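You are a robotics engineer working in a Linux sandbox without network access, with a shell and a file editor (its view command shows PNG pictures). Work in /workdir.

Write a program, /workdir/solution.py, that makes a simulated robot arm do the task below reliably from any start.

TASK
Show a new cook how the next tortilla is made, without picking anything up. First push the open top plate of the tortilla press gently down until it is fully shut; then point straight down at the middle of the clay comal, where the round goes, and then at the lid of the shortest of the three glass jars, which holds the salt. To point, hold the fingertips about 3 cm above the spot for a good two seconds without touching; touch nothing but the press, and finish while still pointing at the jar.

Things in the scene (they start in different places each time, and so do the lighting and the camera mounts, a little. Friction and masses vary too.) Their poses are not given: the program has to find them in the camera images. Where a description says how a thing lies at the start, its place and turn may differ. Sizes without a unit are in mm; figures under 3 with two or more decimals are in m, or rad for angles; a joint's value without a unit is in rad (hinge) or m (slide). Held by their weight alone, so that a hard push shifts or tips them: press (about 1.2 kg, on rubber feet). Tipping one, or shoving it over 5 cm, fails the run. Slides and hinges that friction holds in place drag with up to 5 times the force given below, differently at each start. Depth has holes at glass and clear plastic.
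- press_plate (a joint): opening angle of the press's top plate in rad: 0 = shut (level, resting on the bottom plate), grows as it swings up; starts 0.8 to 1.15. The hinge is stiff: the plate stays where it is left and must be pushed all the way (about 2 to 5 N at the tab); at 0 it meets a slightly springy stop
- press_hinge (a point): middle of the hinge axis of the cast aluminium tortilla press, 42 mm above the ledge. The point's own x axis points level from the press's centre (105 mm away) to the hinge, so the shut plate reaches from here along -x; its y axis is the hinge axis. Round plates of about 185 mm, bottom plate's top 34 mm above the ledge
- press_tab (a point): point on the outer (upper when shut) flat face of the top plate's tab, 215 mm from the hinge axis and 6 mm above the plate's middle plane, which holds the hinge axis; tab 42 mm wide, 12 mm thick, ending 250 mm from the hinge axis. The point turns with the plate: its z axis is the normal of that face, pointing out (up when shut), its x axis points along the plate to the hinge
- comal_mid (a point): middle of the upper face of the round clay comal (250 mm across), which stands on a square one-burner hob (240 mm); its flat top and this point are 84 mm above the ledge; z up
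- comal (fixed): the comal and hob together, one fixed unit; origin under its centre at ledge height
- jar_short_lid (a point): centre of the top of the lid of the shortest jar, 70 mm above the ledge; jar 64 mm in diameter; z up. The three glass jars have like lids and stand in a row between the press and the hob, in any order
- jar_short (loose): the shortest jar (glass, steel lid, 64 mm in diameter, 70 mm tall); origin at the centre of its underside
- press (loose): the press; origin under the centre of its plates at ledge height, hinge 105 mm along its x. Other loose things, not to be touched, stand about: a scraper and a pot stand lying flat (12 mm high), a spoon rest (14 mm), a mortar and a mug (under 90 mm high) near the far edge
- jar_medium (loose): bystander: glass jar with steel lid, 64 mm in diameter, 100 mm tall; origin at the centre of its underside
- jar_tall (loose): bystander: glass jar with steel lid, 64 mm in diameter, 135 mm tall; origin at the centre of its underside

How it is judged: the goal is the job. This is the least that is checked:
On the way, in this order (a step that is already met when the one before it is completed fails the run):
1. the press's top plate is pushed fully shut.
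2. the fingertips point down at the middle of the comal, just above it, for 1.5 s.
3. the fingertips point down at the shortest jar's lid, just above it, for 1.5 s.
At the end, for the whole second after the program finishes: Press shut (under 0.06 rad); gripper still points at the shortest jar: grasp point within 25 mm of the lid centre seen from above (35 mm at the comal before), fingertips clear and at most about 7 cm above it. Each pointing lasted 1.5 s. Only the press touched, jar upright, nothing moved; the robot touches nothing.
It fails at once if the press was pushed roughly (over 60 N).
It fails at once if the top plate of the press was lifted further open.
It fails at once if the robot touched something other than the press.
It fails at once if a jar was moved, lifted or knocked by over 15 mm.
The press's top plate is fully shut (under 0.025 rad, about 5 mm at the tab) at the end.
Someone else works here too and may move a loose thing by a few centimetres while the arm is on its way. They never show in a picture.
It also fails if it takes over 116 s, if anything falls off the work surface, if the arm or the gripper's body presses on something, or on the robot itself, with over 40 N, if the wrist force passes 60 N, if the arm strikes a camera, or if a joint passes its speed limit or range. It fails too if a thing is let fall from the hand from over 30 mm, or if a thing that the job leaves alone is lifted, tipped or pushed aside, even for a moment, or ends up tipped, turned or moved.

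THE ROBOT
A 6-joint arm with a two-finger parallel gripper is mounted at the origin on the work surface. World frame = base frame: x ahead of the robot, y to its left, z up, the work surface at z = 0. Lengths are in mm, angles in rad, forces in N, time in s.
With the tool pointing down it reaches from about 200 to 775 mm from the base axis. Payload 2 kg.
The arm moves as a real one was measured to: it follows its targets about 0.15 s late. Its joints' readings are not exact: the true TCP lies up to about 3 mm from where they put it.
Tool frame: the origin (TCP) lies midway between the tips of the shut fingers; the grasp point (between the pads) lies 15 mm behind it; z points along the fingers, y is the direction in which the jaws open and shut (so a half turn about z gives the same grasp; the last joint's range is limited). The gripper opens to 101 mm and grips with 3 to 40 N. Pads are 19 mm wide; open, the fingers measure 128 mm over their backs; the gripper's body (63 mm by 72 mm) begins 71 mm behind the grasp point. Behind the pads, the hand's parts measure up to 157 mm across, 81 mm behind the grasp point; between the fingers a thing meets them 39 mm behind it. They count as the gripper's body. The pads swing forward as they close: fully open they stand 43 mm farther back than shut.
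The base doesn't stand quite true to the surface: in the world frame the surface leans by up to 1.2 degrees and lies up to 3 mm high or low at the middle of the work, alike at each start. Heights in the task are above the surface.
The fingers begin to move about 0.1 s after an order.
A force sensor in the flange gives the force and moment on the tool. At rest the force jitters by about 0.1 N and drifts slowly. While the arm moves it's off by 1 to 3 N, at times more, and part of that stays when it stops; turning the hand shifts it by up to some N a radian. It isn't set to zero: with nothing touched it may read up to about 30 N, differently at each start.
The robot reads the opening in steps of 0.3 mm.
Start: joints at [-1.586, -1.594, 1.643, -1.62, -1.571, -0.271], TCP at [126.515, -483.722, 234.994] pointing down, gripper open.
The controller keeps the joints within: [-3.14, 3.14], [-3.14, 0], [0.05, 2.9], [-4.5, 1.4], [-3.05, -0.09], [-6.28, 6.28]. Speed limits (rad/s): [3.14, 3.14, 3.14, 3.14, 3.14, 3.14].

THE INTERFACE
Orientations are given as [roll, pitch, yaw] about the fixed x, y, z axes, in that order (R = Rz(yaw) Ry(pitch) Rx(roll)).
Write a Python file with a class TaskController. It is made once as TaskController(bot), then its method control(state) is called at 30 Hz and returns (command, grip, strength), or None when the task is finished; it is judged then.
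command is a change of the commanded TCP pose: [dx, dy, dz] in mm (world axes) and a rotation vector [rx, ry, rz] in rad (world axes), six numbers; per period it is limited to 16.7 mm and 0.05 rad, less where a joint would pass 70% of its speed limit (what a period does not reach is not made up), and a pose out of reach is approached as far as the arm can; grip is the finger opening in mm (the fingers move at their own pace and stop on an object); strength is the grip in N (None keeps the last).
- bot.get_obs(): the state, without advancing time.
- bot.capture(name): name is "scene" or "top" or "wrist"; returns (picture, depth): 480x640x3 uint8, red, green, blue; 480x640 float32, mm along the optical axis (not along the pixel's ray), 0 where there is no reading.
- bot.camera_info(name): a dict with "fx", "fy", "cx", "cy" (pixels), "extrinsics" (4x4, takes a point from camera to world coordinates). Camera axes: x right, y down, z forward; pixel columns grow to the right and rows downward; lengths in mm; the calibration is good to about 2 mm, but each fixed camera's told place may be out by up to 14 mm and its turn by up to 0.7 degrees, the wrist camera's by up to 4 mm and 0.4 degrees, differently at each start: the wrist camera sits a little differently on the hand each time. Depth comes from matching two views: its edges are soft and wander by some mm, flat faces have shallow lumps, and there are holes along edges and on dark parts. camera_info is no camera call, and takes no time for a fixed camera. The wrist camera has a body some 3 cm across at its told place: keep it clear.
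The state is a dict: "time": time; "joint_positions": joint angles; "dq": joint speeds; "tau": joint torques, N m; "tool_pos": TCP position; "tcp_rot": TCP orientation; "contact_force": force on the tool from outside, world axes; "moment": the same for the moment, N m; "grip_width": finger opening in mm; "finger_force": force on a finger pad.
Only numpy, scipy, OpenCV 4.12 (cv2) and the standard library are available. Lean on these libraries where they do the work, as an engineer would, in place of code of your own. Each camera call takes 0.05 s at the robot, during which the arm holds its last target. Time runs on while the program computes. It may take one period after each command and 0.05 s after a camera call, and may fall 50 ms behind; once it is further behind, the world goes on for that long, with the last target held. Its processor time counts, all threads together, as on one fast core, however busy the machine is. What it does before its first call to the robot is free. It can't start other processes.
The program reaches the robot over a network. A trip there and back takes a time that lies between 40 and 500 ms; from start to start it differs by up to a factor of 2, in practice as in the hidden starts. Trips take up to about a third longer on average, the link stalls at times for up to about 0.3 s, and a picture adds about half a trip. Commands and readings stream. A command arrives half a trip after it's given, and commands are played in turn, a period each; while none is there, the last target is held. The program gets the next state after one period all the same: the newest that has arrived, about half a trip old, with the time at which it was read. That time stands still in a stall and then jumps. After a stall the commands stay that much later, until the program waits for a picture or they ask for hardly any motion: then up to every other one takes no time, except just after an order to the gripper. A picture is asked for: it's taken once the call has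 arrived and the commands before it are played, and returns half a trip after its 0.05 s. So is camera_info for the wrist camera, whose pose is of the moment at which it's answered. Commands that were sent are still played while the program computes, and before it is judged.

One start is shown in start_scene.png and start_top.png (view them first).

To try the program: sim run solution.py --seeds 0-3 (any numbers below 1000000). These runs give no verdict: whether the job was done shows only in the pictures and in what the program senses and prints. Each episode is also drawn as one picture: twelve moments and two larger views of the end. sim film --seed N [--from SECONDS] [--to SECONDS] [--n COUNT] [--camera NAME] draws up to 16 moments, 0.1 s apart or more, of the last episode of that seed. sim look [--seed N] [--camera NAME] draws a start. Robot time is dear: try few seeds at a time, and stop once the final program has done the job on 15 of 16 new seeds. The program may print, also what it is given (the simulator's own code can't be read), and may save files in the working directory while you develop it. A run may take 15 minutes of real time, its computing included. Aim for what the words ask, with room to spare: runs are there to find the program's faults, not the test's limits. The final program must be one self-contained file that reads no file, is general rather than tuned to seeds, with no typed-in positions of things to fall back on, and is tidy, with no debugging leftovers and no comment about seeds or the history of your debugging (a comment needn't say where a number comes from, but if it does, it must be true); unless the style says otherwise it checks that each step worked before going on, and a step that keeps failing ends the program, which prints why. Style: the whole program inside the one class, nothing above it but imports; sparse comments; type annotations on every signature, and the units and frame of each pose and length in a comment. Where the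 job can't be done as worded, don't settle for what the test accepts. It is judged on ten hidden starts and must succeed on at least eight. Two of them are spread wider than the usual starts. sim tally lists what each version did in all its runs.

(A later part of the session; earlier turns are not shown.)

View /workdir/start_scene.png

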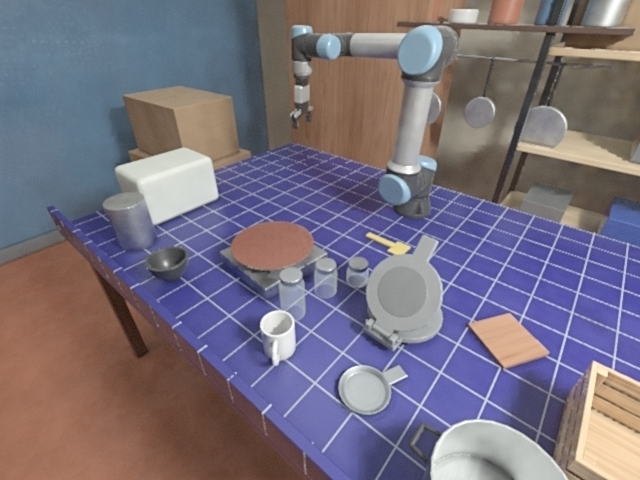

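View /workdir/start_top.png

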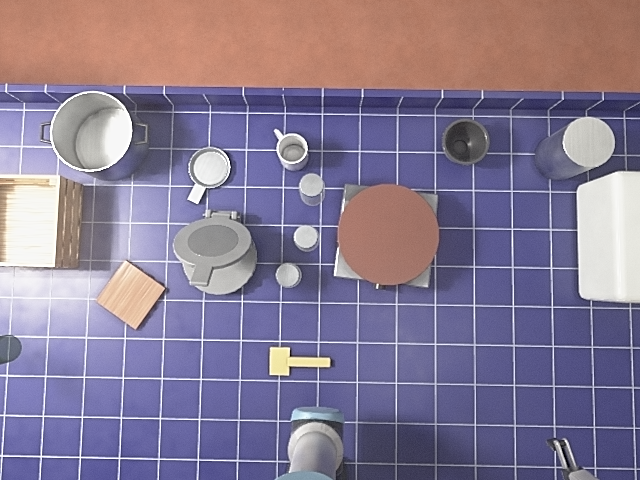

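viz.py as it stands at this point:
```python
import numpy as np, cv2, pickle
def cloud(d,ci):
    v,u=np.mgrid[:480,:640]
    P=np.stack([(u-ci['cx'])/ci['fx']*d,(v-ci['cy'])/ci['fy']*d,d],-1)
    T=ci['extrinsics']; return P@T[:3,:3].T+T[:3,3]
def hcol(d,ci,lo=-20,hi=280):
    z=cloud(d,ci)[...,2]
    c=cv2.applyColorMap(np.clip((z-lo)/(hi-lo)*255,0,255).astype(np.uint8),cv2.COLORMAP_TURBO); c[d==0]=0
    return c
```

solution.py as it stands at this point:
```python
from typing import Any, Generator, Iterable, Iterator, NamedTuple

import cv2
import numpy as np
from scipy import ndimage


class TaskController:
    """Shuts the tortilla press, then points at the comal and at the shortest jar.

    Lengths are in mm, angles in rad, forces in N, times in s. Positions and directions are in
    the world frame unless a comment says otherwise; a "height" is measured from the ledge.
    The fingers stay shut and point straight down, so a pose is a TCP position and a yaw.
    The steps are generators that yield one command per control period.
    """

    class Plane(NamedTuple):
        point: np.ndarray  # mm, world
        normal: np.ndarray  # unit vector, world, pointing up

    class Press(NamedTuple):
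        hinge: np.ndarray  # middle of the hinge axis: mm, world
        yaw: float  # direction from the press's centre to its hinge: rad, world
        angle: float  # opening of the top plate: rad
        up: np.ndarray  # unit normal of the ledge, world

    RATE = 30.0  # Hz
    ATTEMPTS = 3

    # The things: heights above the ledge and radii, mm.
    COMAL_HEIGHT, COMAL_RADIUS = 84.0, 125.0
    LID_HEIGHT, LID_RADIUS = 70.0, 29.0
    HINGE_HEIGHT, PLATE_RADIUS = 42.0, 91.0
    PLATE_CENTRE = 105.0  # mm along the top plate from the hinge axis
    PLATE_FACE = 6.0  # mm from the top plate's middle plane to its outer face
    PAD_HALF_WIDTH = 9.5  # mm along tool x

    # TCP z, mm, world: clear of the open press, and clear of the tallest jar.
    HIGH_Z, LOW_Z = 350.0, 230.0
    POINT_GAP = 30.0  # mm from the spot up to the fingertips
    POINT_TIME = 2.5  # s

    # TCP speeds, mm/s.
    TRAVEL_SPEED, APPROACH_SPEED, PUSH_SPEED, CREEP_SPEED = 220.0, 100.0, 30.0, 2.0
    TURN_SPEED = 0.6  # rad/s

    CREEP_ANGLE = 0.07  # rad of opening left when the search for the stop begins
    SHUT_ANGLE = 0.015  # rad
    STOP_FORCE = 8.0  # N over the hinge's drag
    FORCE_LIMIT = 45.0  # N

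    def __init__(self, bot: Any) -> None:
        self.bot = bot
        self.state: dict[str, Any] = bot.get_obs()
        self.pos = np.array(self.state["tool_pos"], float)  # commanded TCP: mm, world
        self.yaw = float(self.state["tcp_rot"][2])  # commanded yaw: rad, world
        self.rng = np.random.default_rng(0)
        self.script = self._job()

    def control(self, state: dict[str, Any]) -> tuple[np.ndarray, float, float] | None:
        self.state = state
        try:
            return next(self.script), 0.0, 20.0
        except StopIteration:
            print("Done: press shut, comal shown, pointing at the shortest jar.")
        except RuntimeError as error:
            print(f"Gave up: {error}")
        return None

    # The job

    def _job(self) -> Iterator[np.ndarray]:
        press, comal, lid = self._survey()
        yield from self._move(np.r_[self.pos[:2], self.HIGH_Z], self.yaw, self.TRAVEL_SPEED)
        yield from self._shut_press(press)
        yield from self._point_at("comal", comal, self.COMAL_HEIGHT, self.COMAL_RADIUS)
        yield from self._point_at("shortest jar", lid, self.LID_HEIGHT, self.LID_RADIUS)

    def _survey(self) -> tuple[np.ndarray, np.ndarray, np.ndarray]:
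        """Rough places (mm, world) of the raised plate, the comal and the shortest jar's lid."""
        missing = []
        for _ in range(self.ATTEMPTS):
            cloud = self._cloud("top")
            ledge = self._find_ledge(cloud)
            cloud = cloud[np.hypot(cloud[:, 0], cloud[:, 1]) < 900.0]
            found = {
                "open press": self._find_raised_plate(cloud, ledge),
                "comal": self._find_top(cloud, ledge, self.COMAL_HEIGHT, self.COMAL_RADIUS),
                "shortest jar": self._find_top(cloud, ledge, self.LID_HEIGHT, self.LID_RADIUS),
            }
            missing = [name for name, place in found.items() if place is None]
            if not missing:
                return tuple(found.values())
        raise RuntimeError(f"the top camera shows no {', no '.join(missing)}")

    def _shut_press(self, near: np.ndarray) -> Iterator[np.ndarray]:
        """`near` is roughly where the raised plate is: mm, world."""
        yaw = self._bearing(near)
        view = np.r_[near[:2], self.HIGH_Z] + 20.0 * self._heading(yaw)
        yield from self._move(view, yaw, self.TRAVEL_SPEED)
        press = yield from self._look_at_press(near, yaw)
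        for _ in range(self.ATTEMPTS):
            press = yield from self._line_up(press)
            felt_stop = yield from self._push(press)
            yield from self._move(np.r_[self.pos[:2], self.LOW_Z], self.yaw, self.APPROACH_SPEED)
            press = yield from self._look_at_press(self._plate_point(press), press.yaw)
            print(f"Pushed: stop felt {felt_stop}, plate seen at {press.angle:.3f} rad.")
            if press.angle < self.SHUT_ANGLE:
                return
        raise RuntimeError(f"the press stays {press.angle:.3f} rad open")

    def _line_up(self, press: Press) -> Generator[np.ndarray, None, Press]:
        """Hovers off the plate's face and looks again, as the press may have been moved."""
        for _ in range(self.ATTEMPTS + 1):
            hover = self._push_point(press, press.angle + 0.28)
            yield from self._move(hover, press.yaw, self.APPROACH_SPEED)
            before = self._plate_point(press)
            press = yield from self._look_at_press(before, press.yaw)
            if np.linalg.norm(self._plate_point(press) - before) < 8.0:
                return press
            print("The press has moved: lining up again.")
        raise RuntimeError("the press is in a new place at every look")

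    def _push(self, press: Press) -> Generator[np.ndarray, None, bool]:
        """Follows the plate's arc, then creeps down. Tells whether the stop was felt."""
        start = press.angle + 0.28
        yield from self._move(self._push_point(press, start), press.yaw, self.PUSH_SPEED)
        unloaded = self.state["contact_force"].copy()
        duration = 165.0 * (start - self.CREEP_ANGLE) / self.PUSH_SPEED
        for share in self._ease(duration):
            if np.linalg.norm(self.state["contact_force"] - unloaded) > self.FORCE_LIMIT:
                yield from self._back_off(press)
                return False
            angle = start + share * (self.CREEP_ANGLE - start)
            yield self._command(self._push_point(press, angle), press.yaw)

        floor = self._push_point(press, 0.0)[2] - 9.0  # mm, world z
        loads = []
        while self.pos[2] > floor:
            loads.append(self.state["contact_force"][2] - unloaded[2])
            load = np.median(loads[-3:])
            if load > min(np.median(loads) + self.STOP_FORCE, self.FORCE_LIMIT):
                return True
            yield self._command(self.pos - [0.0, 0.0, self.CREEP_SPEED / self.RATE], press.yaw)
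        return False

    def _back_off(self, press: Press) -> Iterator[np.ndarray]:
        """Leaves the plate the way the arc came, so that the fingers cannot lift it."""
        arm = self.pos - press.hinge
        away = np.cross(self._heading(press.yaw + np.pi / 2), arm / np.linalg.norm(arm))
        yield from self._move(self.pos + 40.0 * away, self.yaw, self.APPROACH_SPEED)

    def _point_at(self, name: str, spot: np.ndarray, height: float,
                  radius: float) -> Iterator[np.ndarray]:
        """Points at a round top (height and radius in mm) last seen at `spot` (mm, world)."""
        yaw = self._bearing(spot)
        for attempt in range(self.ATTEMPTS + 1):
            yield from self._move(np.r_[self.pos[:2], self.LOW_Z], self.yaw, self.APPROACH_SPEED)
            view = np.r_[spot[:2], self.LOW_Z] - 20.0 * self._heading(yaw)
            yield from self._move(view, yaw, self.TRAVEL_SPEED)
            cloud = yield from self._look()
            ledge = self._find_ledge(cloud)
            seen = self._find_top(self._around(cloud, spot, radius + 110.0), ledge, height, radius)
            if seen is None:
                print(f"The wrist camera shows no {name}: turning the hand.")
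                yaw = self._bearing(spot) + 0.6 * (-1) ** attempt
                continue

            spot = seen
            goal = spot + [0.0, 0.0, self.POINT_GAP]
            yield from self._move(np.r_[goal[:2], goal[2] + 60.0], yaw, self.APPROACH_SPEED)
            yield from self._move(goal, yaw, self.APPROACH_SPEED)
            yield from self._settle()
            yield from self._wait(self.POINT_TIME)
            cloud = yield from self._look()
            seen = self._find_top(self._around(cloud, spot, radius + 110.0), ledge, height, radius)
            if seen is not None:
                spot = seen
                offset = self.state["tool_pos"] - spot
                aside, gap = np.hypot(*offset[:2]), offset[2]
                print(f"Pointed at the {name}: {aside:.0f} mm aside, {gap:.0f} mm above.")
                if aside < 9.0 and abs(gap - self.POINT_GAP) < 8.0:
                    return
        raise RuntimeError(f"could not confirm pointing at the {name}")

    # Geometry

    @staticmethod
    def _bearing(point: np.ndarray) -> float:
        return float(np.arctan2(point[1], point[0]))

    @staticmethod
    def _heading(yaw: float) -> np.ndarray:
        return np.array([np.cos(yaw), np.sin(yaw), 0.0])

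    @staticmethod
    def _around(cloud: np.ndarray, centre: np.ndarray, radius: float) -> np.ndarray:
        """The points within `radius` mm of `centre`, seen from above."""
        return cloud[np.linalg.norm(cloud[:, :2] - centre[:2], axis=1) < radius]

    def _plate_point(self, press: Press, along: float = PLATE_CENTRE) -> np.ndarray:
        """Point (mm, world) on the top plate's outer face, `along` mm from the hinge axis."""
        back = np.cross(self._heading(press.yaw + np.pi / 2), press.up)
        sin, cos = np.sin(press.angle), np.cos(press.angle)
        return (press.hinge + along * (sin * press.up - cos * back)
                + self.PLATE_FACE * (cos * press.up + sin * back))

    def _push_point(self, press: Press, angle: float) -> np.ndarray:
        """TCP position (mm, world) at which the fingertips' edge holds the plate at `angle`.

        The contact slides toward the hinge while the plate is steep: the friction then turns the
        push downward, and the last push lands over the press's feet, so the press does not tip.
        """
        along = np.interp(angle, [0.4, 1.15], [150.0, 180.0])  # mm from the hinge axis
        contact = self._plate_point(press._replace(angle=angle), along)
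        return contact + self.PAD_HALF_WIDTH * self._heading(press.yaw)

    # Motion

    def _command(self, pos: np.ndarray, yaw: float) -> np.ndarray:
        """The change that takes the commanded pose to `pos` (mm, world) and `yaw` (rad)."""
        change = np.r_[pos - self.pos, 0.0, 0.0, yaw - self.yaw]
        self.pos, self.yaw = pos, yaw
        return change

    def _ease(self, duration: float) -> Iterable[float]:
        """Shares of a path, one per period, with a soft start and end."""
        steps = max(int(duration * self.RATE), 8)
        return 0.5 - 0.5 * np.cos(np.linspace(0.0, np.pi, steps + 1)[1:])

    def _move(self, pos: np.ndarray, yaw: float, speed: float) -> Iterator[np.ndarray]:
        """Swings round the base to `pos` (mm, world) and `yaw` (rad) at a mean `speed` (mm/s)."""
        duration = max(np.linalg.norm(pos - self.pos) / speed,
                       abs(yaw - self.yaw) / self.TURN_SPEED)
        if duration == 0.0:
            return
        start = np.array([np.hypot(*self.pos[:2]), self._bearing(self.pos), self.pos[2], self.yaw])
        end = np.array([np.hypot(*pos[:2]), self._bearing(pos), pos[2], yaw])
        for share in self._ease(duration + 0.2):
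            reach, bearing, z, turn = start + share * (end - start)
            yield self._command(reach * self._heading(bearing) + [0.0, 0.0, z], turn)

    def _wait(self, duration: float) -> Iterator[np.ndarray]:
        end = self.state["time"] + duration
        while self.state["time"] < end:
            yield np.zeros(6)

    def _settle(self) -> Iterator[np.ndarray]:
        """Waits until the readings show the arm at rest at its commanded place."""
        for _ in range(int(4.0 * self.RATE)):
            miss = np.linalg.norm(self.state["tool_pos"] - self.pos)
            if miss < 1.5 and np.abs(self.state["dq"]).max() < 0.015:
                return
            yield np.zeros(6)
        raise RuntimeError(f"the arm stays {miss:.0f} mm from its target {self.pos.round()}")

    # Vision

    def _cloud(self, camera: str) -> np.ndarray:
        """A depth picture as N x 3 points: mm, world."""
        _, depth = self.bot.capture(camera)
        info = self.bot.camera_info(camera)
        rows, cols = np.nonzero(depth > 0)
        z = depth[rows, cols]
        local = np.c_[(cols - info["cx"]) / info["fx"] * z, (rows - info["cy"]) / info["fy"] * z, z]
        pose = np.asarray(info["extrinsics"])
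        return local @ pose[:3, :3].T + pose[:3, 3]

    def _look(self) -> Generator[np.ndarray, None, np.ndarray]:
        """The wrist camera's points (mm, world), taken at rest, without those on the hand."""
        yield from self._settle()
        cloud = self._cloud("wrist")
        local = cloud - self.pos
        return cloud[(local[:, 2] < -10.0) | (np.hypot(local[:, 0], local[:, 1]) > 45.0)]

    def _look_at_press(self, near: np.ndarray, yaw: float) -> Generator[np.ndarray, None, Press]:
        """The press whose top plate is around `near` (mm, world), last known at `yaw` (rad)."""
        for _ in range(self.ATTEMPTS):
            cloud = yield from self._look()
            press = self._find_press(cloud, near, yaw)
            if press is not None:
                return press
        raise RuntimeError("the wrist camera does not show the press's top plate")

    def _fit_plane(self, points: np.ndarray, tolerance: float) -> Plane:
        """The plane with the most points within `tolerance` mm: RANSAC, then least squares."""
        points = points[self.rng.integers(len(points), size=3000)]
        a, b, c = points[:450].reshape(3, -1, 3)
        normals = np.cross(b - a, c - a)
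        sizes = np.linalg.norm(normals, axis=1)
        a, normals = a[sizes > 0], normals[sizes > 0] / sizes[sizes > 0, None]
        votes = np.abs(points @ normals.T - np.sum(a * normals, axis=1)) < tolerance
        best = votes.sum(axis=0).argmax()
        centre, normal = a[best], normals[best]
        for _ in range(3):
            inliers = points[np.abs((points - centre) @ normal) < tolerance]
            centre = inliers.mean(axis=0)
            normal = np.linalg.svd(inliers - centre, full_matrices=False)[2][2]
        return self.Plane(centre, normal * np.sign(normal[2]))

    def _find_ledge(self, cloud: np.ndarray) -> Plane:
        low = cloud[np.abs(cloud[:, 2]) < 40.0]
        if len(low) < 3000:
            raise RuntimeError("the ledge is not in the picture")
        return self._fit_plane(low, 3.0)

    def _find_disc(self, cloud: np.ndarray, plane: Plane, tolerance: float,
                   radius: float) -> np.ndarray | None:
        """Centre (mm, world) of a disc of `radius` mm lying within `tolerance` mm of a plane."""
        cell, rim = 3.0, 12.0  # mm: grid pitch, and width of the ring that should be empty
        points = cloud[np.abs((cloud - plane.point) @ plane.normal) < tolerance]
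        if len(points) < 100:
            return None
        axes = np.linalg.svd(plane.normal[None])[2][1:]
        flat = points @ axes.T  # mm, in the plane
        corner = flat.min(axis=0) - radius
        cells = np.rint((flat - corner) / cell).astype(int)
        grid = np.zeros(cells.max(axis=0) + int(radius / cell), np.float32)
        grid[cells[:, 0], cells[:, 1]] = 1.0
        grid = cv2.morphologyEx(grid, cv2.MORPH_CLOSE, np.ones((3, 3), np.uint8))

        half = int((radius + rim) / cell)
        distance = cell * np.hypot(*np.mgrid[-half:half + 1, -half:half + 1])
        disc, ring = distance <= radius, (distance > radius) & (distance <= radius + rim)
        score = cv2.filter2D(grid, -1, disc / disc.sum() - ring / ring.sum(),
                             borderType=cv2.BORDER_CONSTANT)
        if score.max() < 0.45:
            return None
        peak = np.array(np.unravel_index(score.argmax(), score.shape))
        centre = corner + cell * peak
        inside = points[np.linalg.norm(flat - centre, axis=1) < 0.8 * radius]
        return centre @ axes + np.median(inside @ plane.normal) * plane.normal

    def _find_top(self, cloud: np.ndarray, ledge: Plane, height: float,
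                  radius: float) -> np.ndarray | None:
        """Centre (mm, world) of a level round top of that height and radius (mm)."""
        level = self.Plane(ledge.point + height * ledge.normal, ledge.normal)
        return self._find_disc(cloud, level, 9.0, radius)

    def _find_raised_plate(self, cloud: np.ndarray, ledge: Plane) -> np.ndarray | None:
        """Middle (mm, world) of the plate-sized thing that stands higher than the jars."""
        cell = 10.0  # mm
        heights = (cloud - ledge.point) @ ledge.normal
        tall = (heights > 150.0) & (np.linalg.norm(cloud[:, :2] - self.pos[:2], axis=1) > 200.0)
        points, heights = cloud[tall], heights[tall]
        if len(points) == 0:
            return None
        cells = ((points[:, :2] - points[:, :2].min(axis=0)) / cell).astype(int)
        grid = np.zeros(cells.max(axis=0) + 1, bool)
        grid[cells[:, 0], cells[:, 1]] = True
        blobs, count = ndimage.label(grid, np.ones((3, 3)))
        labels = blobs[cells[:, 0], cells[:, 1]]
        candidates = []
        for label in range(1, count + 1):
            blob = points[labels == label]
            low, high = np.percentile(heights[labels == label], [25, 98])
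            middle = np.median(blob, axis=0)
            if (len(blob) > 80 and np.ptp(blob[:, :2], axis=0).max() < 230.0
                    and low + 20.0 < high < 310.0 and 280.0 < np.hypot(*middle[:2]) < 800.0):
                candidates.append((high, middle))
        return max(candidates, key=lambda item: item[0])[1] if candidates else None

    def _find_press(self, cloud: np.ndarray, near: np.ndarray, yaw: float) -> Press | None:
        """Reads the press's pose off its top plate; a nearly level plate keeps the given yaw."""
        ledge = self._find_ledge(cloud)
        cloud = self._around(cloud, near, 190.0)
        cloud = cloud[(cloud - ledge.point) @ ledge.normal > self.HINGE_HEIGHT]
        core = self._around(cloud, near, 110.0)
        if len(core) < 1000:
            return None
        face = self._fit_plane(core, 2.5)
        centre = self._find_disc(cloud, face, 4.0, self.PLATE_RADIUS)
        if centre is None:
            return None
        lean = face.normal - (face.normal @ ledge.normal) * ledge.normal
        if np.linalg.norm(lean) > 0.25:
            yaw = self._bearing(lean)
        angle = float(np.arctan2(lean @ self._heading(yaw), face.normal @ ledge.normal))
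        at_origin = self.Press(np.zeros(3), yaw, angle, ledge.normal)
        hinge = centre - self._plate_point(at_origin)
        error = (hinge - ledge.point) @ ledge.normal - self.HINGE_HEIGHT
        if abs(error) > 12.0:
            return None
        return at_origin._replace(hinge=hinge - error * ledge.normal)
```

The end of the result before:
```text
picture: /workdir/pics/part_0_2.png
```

```bash
cd /workdir; python3 - <<'E'
s=open('solution.py').read()
def rep(a,b):
    global s
    assert s.count(a)==1,a
    s=s.replace(a,b)
rep("220.0, 100.0, 30.0, 2.0","220.0, 100.0, 30.0, 0.7")
rep("CREEP_ANGLE = 0.07 ","CREEP_ANGLE = 0.055 ")
rep("STOP_FORCE = 8.0","STOP_FORCE = 5.0")
rep("FORCE_LIMIT = 45.0  # N","FORCE_LIMIT = 42.0  # N")
rep("    CREEP_ANGLE","    HOVER_ANGLE = 0.28  # rad about the hinge, from the plate back to the start of the push\n    CREEP_ANGLE")
s=s.replace("press.angle + 0.28","press.angle + self.HOVER_ANGLE")
rep("                yield from self._back_off(press)\n","")
i=s.index("    def _back_off"); j=s.index("    def _point_at"); s=s[:i]+s[j:]
rep("""            yield from self._move(np.r_[self.pos[:2], self.LOW_Z], self.yaw, self.APPROACH_SPEED)
            press =""","""            yield from self._rise(self.LOW_Z)
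            press =""")
rep("""            yield from self._move(np.r_[self.pos[:2], self.LOW_Z], self.yaw, self.APPROACH_SPEED)
            view""","""            yield from self._rise(self.LOW_Z)
            view""")
rep("yield from self._move(np.r_[self.pos[:2], self.HIGH_Z], self.yaw, self.TRAVEL_SPEED)","yield from self._rise(self.HIGH_Z)")
rep("""    def _wait(self""",'''    def _rise(self, z: float) -> Iterator[np.ndarray]:
        """Goes straight up until the TCP is at `z` (mm, world) or higher."""
        if self.pos[2] < z:
            yield from self._move(np.r_[self.pos[:2], z], self.yaw, self.APPROACH_SPEED)

    def _wait(self''')
rep("""        if duration == 0.0:
            return
""","")
rep("""        view = np.r_[near[:2], self.HIGH_Z] + 20.0 * self._heading(yaw)
""","""        reach = min(np.hypot(*near[:2]) + 20.0, self.HIGH_REACH)
        view = reach * self._heading(yaw) + [0.0, 0.0, self.HIGH_Z]
""")
rep("    POINT_GAP =","    HIGH_REACH = 690.0  # mm from the base axis that the TCP may go at HIGH_Z\n    POINT_GAP =")
rep("""        candidates = []
""","""        best, best_height = None, 0.0
""")
rep("""                    and low + 20.0 < high < 310.0 and 280.0 < np.hypot(*middle[:2]) < 800.0):
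                candidates.append((high, middle))
        return max(candidates, key=lambda item: item[0])[1] if candidates else None
""","""                    and max(low + 20.0, best_height) < high < 320.0
                    and 280.0 < np.hypot(*middle[:2]) < 800.0):
                best, best_height = middle, high
        return best
""")
open('solution.py','w').write(s)
E
cat > grab2.py <<'E'
import numpy as np, pickle
class TaskController:
    def __init__(s, bot): s.bot=bot
    def control(s, st):
        out={'state':st,'top':(*s.bot.capture('top'), s.bot.camera_info('top'))}
        n='%d'%(out['top'][2]['extrinsics'][0,3]*1000); print(n)
        pickle.dump(out,open(f'/workdir/d/t{n}.pkl','wb'))
E
sim run grab2.py --seeds 10-33 | grep -v peaks | tr -d '\n' | sed 's/seed/\n/g' | cut -c1-80
cat > off2.py <<'E'
import pickle,glob,numpy as np,cv2
from solution import TaskController as T
class B:
    def __init__(s,g,st): s.g=g; s.st=st
    def get_obs(s): return s.st
    def capture(s,n): return s.g[n][:2]
    def camera_info(s,n): return s.g[n][2]
f2=cv2.filter2D; sc=[]
def ff(*a,**k):
    r=f2(*a,**k); q=r.copy(); p=np.unravel_index(r.argmax(),r.shape); h=a[2].shape[0]//2; q[max(p[0]-h,0):p[0]+h,max(p[1]-h,0):p[1]+h]=0; sc.append((round(float(r.max()),2),round(float(q.max()),2))); return r
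cv2.filter2D=ff
ims=[]
for f in sorted(glob.glob('d/t*.pkl')):
    g=pickle.load(open(f,'rb')); c=T(B(g,g['state'])); sc.clear(); im=g['top'][0][...,::-1].copy(); ci=g['top'][2]
    try:
        r=c._survey(); print(f,np.round(r).astype(int).tolist(),sc)
        for p,col in zip(r,((0,0,255),(0,255,0),(0,255,255))):
            q=np.linalg.inv(ci['extrinsics'])@np.r_[p,1]; cv2.circle(im,(int(q[0]/q[2]*ci['fx']+ci['cx']),int(q[1]/q[2]*ci['fy']+ci['cy'])),4,col,-1)
    except RuntimeError as e: print(f,e,sc)
    ims.append(im[100:390,110:530])
cv2.imwrite('m.png',np.vstack([np.hstack(ims[i:i+4]) for i in range(0,24,4)]))
E
python3 off2.py
```

View /workdir/m.png

```text

 10: ran (1.84 s)  printed:    525773
 11: ran (1.87 s)  printed:    490988
 12: ran (1.71 s)  printed:    503496
 13: ran (1.94 s)  printed:    522550
 14: ran (1.81 s)  printed:    518206
 15: ran (1.89 s)  printed:    500164
 16: ran (1.76 s)  printed:    493335
 17: ran (1.9 s)  printed:    521507
 18: ran (1.88 s)  printed:    511061
 19: ran (1.86 s)  printed:    525740
 20: ran (1.78 s)  printed:    520985
 21: ran (1.76 s)  printed:    519795
 22: ran (1.77 s)  printed:    487125
 23: ran (1.81 s)  printed:    509998
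 24: ran (1.87 s)  printed:    506369
 25: ran (1.92 s)  printed:    493450
 26: ran (1.71 s)  printed:    517507
 27: ran (1.76 s)  printed:    502505
 28: ran (1.81 s)  printed:    515872
 29: ran (1.87 s)  printed:    527513
 30: ran (1.74 s)  printed:    496304
 31: ran (1.98 s)  printed:    503693
 32: ran (1.85 s)  printed:    514305
 33: ran (1.74 s)  printed:    51878724 run
d/t487125.pkl [[560, 293, 189], [616, -167, 87], [623, 32, 76]] [(0.9, 0.04), (0.73, 0.47)]
d/t490988.pkl [[446, -352, 184], [361, 355, 94], [453, 64, 74]] [(0.92, 0.03), (0.6, 0.49)]
d/t493335.pkl [[485, 198, 194], [518, -203, 89], [671, 35, 72]] [(0.94, 0.04), (0.63, 0.6)]
d/t493450.pkl [[482, -349, 169], [430, 320, 82], [641, -104, 61]] [(0.91, 0.05), (0.61, 0.56)]
d/t496304.pkl [[449, -271, 175], [509, 252, 81], [419, -95, 65]] [(0.92, 0.04), (0.6, 0.51)]
d/t500164.pkl [[597, -267, 190], [503, 322, 97], [517, 77, 79]] [(0.92, 0.04), (0.76, 0.52)]
d/t502505.pkl [[496, 283, 193], [645, -201, 86], [436, -110, 74]] [(0.91, 0.05), (0.84, 0.5)]
d/t503496.pkl [[541, 314, 185], [610, -319, 71], [606, 99, 65]] [(0.92, 0.04), (0.92, 0.57)]
d/t503693.pkl [[443, 197, 178], [600, -192, 81], [672, 49, 69]] [(0.92, 0.05), (0.81, 0.55)]
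d/t506369.pkl [[591, 206, 197], [400, -187, 90], [601, -59, 73]] [(0.93, 0.05), (0.8, 0.34)]
d/t509998.pkl [[508, -278, 178], [512, 365, 89], [631, 66, 70]] [(0.93, 0.04), (0.76, 0.45)]
d/t511061.pkl [[518, 233, 160], [497, -187, 66], [502, 55, 53]] [(0.92, 0.07), (0.78, 0.4)]
d/t514305.pkl [[429, 367, 202], [418, -317, 96], [613, -27, 86]] [(0.91, 0.05), (0.76, 0.7)]
d/t515872.pkl [[507, -105, 194], [592, 210, 92], [674, -43, 71]] [(0.91, 0.03), (0.58, 0.57)]
d/t517507.pkl [[440, -264, 171], [517, 345, 87], [451, 94, 68]] [(0.93, 0.05), (0.68, 0.48)]
d/t518206.pkl [[461, 353, 192], [563, -260, 85], [578, -66, 75]] [(0.94, 0.04), (0.75, 0.45)]
d/t518787.pkl [[522, 164, 194], [572, -255, 93], [664, 12, 78]] [(0.91, 0.04), (0.72, 0.56)]
d/t519795.pkl [[455, -332, 191], [635, 303, 102], [654, 100, 84]] [(0.92, 0.04), (0.74, 0.53)]
d/t520985.pkl [[411, 151, 189], [528, -324, 91], [565, -100, 74]] [(0.94, 0.06), (0.74, 0.31)]
d/t521507.pkl [[422, -299, 159], [564, 219, 81], [601, -35, 62]] [(0.94, 0.06), (0.81, 0.42)]
d/t522550.pkl [[545, 309, 206], [542, -244, 92], [475, 5, 82]] [(0.94, 0.03), (0.75, 0.51)]
d/t525740.pkl [[534, 265, 187], [447, -321, 74], [490, -87, 61]] [(0.92, 0.03), (0.74, 0.46)]
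d/t525773.pkl [[512, -318, 186], [484, 233, 93], [689, 93, 72]] [(0.94, 0.03), (0.69, 0.41)]
d/t527513.pkl [[400, -352, 161], [453, 216, 74], [625, -36, 54]] [(0.92, 0.05), (0.77, 0.45)]
```

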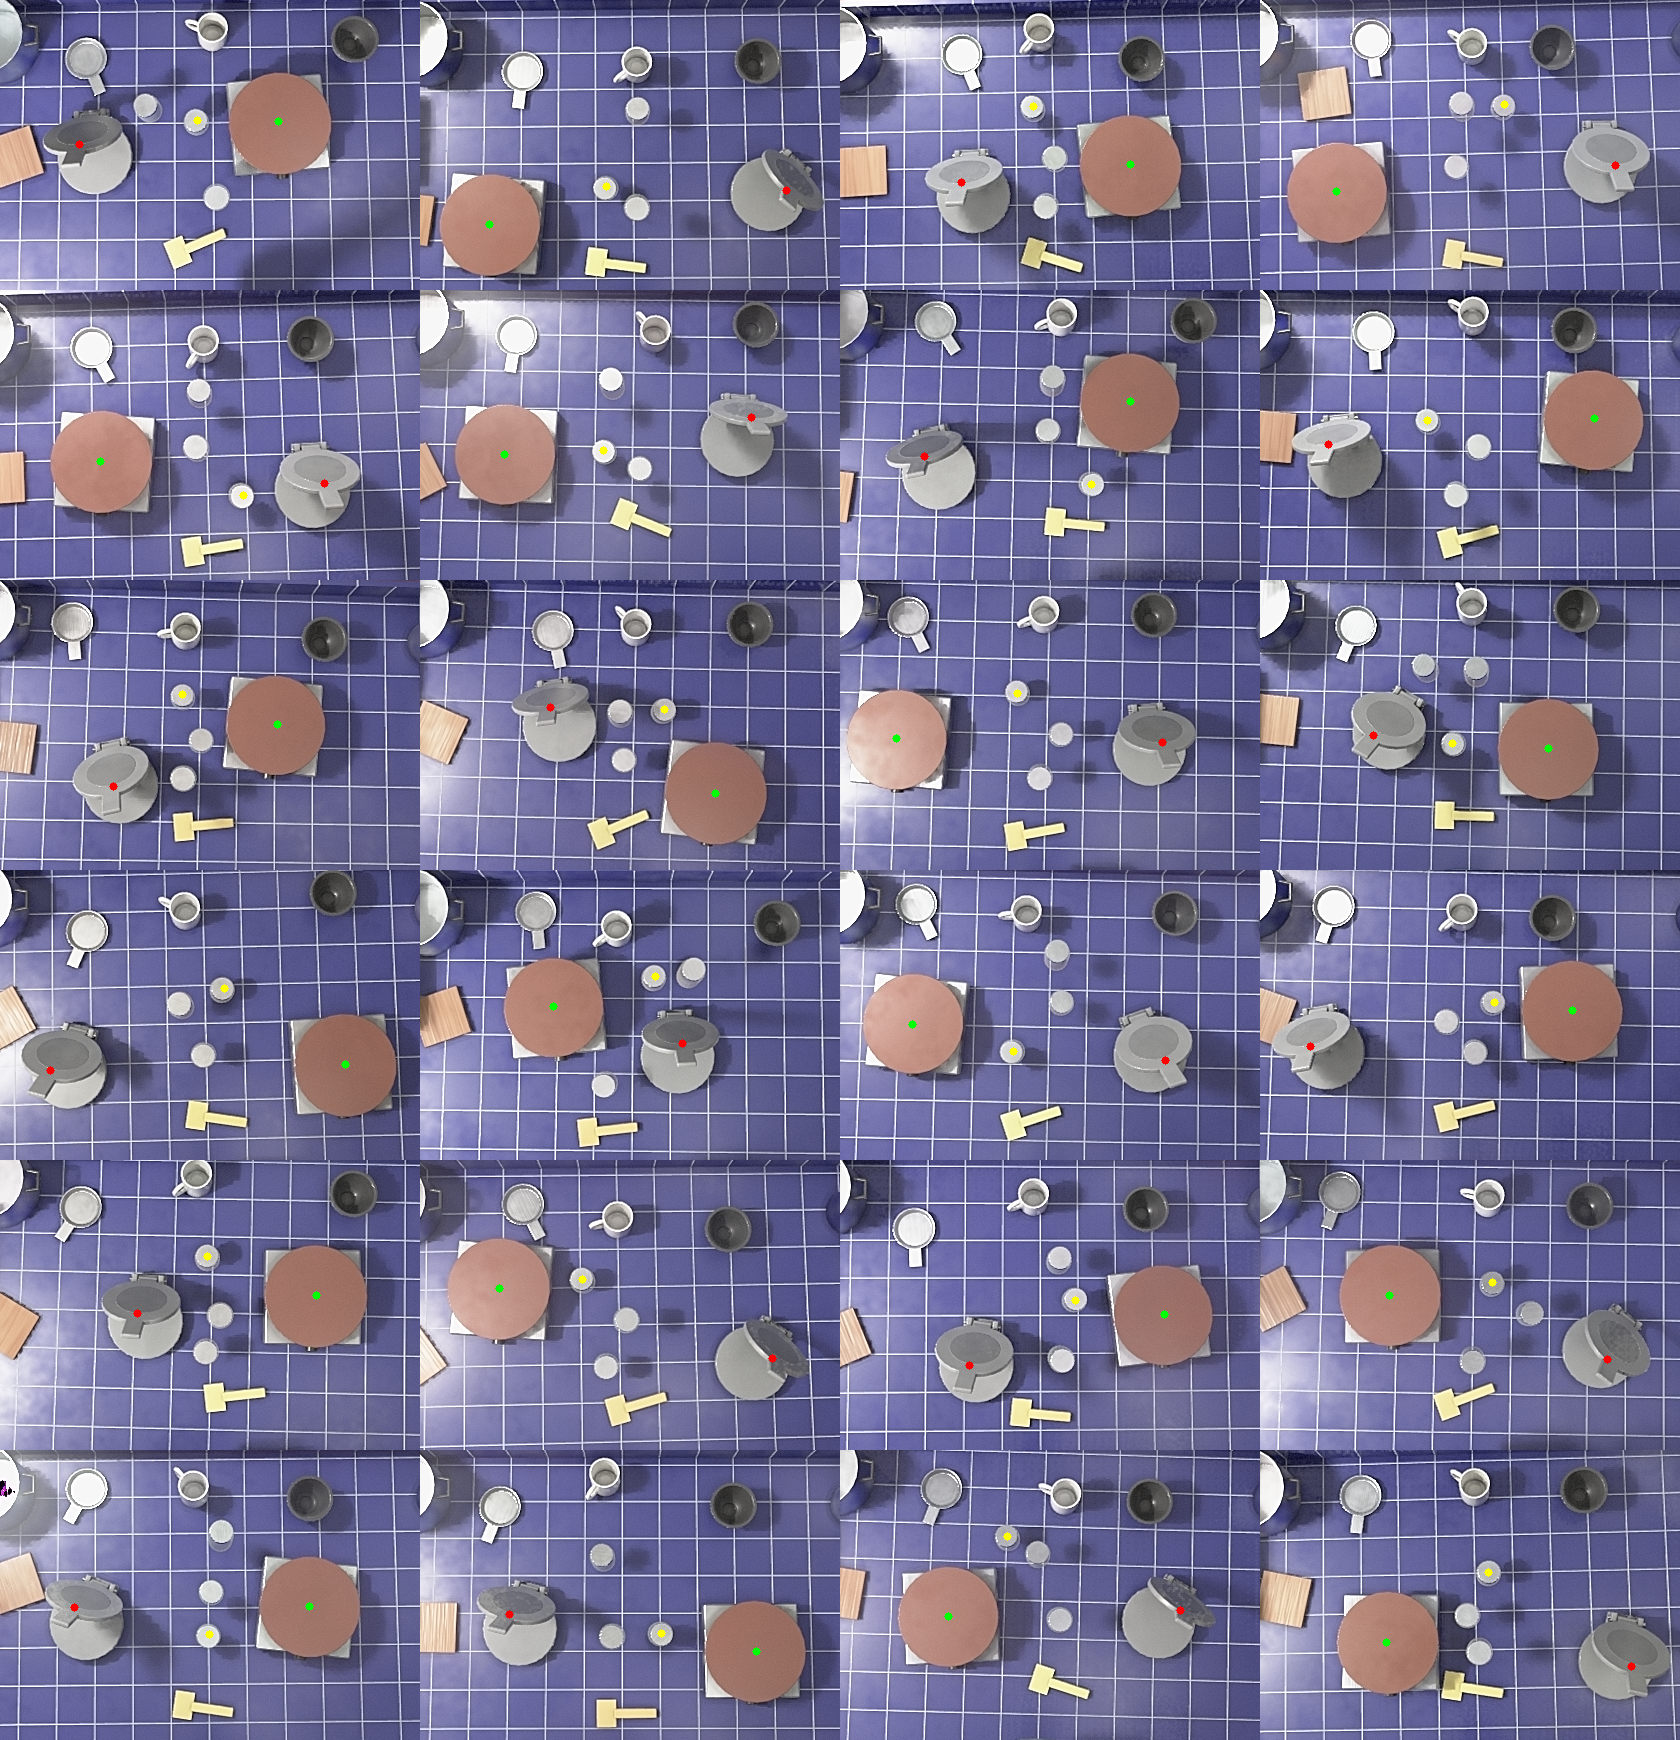

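```bash
cd /workdir; cat > off3.py <<'E'
import pickle,glob,numpy as np,cv2
from solution import TaskController as T
from viz import cloud
class B:
    def __init__(s,g,st): s.g=g; s.st=st
    def get_obs(s): return s.st
    def capture(s,n): return s.g[n][:2]
    def camera_info(s,n): return s.g[n][2]
ims=[]
for f in ('t515872','t514305','t493335','t493450'):
    g=pickle.load(open(f'd/{f}.pkl','rb')); c=T(B(g,g['state'])); L=c._find_ledge(c._cloud('top')); im,d,ci=g['top']
    h=(cloud(d,ci)-L.point)@L.normal; v=cv2.cvtColor(np.clip(h*1.5,0,255).astype(np.uint8),8); v[abs(h-70)<9]=(0,0,255); v[d==0]=(255,0,0)
    ims.append(cv2.resize(v[100:390,110:530],None,fx=2,fy=2,interpolation=0))
cv2.imwrite('m.png',np.vstack([np.hstack(ims[:2]),np.hstack(ims[2:])]))
E
python3 off3.py
```

View /workdir/m.png

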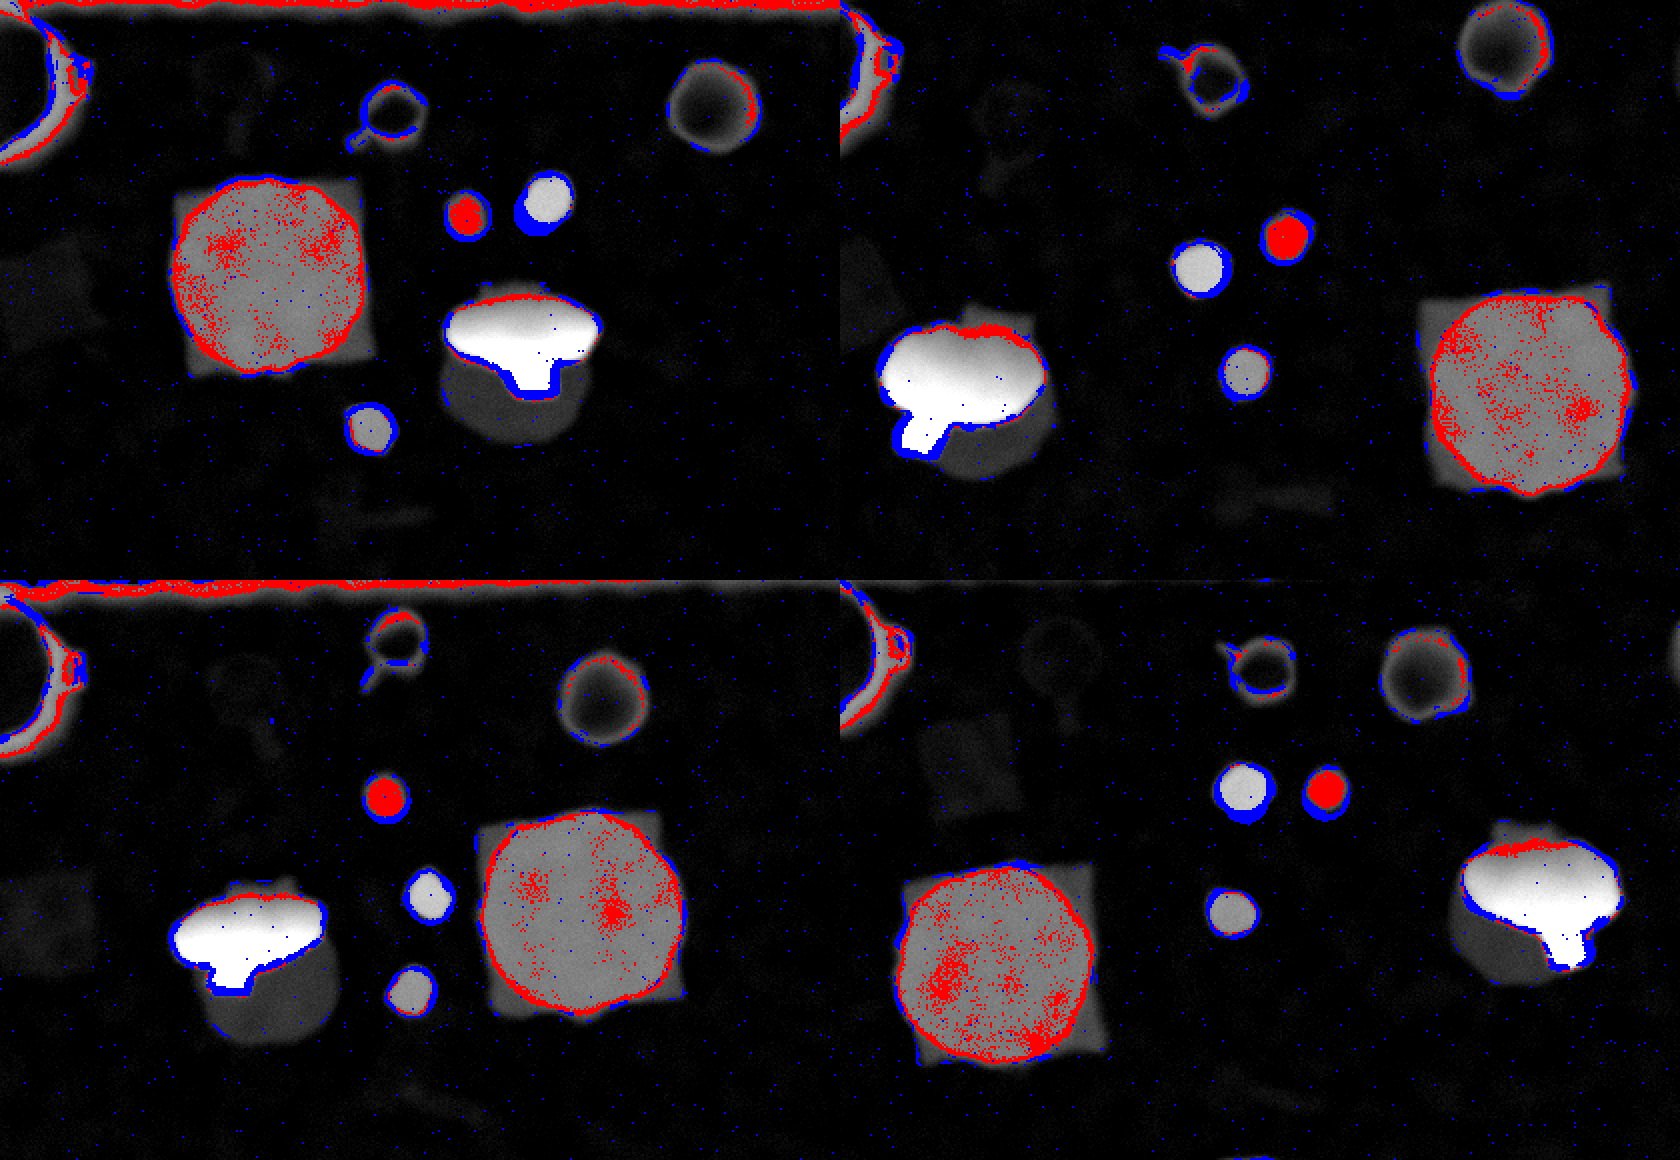

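```bash
cd /workdir; python3 - <<'E'
s=open('solution.py').read()
i=s.index("        missing = []"); j=s.index("    def _shut_press")
s=s[:i]+'''        for _ in range(self.ATTEMPTS):
            cloud = self._cloud("top")
            ledge = self._find_ledge(cloud)
            cloud = cloud[np.hypot(cloud[:, 0], cloud[:, 1]) < 900.0]
            plate = self._find_raised_plate(cloud, ledge)
            comal = self._find_top(cloud, ledge, self.COMAL_HEIGHT, self.COMAL_RADIUS)
            if comal is not None:
                # From this far, lumps in the comal's depth reach down to the lid's height.
                distance = np.linalg.norm(cloud[:, :2] - comal[:2], axis=1)
                cloud = cloud[distance > self.COMAL_RADIUS + 10.0]
            # Soft depth edges make the lid look smaller than it is.
            lid = self._find_top(cloud, ledge, self.LID_HEIGHT, 0.8 * self.LID_RADIUS)
            found = {"open press": plate, "comal": comal, "shortest jar": lid}
            missing = [name for name, place in found.items() if place is None]
            if not missing:
                return plate, comal, lid
        raise RuntimeError(f"the top camera shows no {', no '.join(missing)}")

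'''+s[j:]
open('solution.py','w').write(s)
E
python3 off2.py; cat solution.py wrap.txt > dev.py; rm d/r_*; sim run dev.py --seeds 11,12,28,32 || true
```

```text
d/t487125.pkl [[560, 293, 189], [616, -167, 87], [620, 34, 76]] [(0.9, 0.04), (0.86, 0.28)]
d/t490988.pkl [[446, -352, 184], [361, 355, 94], [453, 67, 75]] [(0.92, 0.03), (0.85, 0.2)]
d/t493335.pkl [[485, 198, 194], [518, -203, 89], [668, 38, 72]] [(0.94, 0.04), (0.88, 0.22)]
d/t493450.pkl [[482, -349, 169], [430, 320, 82], [641, -98, 62]] [(0.91, 0.05), (0.93, 0.31)]
d/t496304.pkl [[449, -271, 175], [509, 252, 81], [416, -89, 66]] [(0.92, 0.04), (0.9, 0.23)]
d/t500164.pkl [[597, -267, 190], [503, 322, 97], [517, 80, 80]] [(0.92, 0.04), (0.83, 0.19)]
d/t502505.pkl [[496, 283, 193], [645, -201, 86], [439, -110, 74]] [(0.91, 0.05), (0.77, 0.19)]
d/t503496.pkl [[541, 314, 185], [610, -319, 71], [606, 96, 66]] [(0.92, 0.04), (0.65, 0.22)]
d/t503693.pkl [[443, 197, 178], [600, -192, 81], [669, 51, 70]] [(0.92, 0.05), (0.77, 0.28)]
d/t506369.pkl [[591, 206, 197], [400, -187, 90], [601, -59, 74]] [(0.93, 0.05), (0.8, 0.23)]
d/t509998.pkl [[508, -278, 178], [512, 365, 89], [634, 66, 71]] [(0.93, 0.04), (0.82, 0.26)]
d/t511061.pkl [[518, 233, 160], [497, -187, 66], [499, 52, 53]] [(0.92, 0.07), (0.82, 0.36)]
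d/t514305.pkl [[429, 367, 202], [418, -317, 96], [613, -25, 87]] [(0.91, 0.05), (0.83, 0.29)]
d/t515872.pkl [[507, -105, 194], [592, 210, 92], [671, -37, 71]] [(0.91, 0.03), (0.84, 0.2)]
d/t517507.pkl [[440, -264, 171], [517, 345, 87], [451, 94, 69]] [(0.93, 0.05), (0.87, 0.4)]
d/t518206.pkl [[461, 353, 192], [563, -260, 85], [578, -67, 76]] [(0.94, 0.04), (0.83, 0.27)]
d/t518787.pkl [[522, 164, 194], [572, -255, 93], [662, 15, 79]] [(0.91, 0.04), (0.86, 0.31)]
d/t519795.pkl [[455, -332, 191], [635, 303, 102], [651, 103, 85]] [(0.92, 0.04), (0.86, 0.23)]
d/t520985.pkl [[411, 151, 189], [528, -324, 91], [568, -98, 74]] [(0.94, 0.06), (0.84, 0.36)]
d/t521507.pkl [[422, -299, 159], [564, 219, 81], [602, -36, 62]] [(0.94, 0.06), (0.81, 0.29)]
d/t522550.pkl [[545, 309, 206], [542, -244, 92], [475, 8, 83]] [(0.94, 0.03), (0.86, 0.23)]
d/t525740.pkl [[534, 265, 187], [447, -321, 74], [490, -87, 62]] [(0.92, 0.03), (0.83, 0.19)]
d/t525773.pkl [[512, -318, 186], [484, 233, 93], [689, 96, 72]] [(0.94, 0.03), (0.87, 0.21)]
d/t527513.pkl [[400, -352, 161], [453, 216, 74], [625, -33, 54]] [(0.92, 0.05), (0.81, 0.41)]
seed 11: ran (51.48 s, 0.07 s of it while the program computed)
  peaks (forces smoothed over 0.04 s; joint_speed as a share of its limit): {'wrist_N': 13.35, 'joint_speed': 0.22}
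  printed:
    survey 445_-352 [[446.0, -352.0, 184.0], [361.0, 355.0, 94.0], [453.0, 67.0, 75.0]]
    t 4.2 press ([516.9, -413.1, 35.5], -0.741, 1.017)
    t 7.3 press ([517.4, -414.6, 35.9], -0.739, 1.018)
    t 26.0 push end: cmd z - shut z 0.8 F [-1.2  2.   8.6]
    t 28.6 press ([519.5, -416.4, 35.0], -0.739, 0.003)
    Pushed: stop felt True, plate seen at 0.003 rad.
    Pointed at the comal: 4 mm aside, 30 mm above.
    Pointed at the shortest jar: 1 mm aside, 29 mm above.
    Done: press shut, comal shown, pointing at the shortest jar.
seed 12: ran (56.98 s, 0.17 s of it while the program computed)
  peaks (forces smoothed over 0.04 s; joint_speed as a share of its limit): {'wrist_N': 12.8, 'joint_speed': 0.22}
  printed:
    survey 540_313 [[541.0, 314.0, 185.0], [610.0, -319.0, 71.0], [606.0, 96.0, 66.0]]
    t 6.6 press ([602.1, 316.5, 45.0], 0.112, 1.103)
    t 9.2 press ([605.1, 316.7, 45.4], 0.108, 1.101)
    t 33.0 push end: cmd z - shut z -2.6 F [-5.3 -1.1  7.5]
    t 35.4 press ([606.2, 313.3, 44.4], 0.108, 0.004)
    Pushed: stop felt True, plate seen at 0.004 rad.
    Pointed at the comal: 2 mm aside, 30 mm above.
    Pointed at the shortest jar: 3 mm aside, 30 mm above.
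    Done: press shut, comal shown, pointing at the shortest jar.
seed 28: ran (49.23 s, 0.12 s of it while the program computed)
  peaks (forces smoothed over 0.04 s; joint_speed as a share of its limit): {'wrist_N': 15.39, 'joint_speed': 0.21}
  printed:
    survey 507_-104 [[507.0, -105.0, 194.0], [592.0, 210.0, 92.0], [671.0, -37.0, 71.0]]
    t 4.9 press ([582.0, -109.2, 39.6], 0.049, 1.074)
    t 7.8 press ([583.4, -107.3, 39.2], 0.047, 1.074)
    t 26.2 push end: cmd z - shut z 1.1 F [-6.2 -0.6  9.1]
    t 28.8 press ([583.1, -108.5, 39.5], 0.047, 0.003)
    Pushed: stop felt True, plate seen at 0.003 rad.
    Pointed at the comal: 2 mm aside, 30 mm above.
    Pointed at the shortest jar: 2 mm aside, 30 mm above.
    Done: press shut, comal shown, pointing at the shortest jar.
seed 32: ran (58.19 s, 0.11 s of it while the program computed)
  peaks (forces smoothed over 0.04 s; joint_speed as a share of its limit): {'wrist_N': 15.07, 'joint_speed': 0.24}
  printed:
    survey 428_367 [[429.0, 367.0, 202.0], [418.0, -317.0, 96.0], [613.0, -25.0, 87.0]]
    t 6.7 press ([511.2, 320.1, 45.9], -0.28, 0.959)
    t 10.1 press ([514.5, 320.2, 46.0], -0.285, 0.961)
    t 32.4 push end: cmd z - shut z -2.0 F [-5.5 -0.1  9.8]
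    t 34.8 press ([514.7, 319.2, 45.5], -0.285, 0.003)
    Pushed: stop felt True, plate seen at 0.003 rad.
    Pointed at the comal: 5 mm aside, 30 mm above.
    Pointed at the shortest jar: 1 mm aside, 30 mm above.
    Done: press shut, comal shown, pointing at the shortest jar.
seed 11 drawn, picture: /workdir/pics/film_38_11.png
seed 12 drawn, picture: /workdir/pics/film_38_12.png
seed 28 drawn, picture: /workdir/pics/film_38_28.png
seed 32 drawn, picture: /workdir/pics/film_38_32.png
4 run
```

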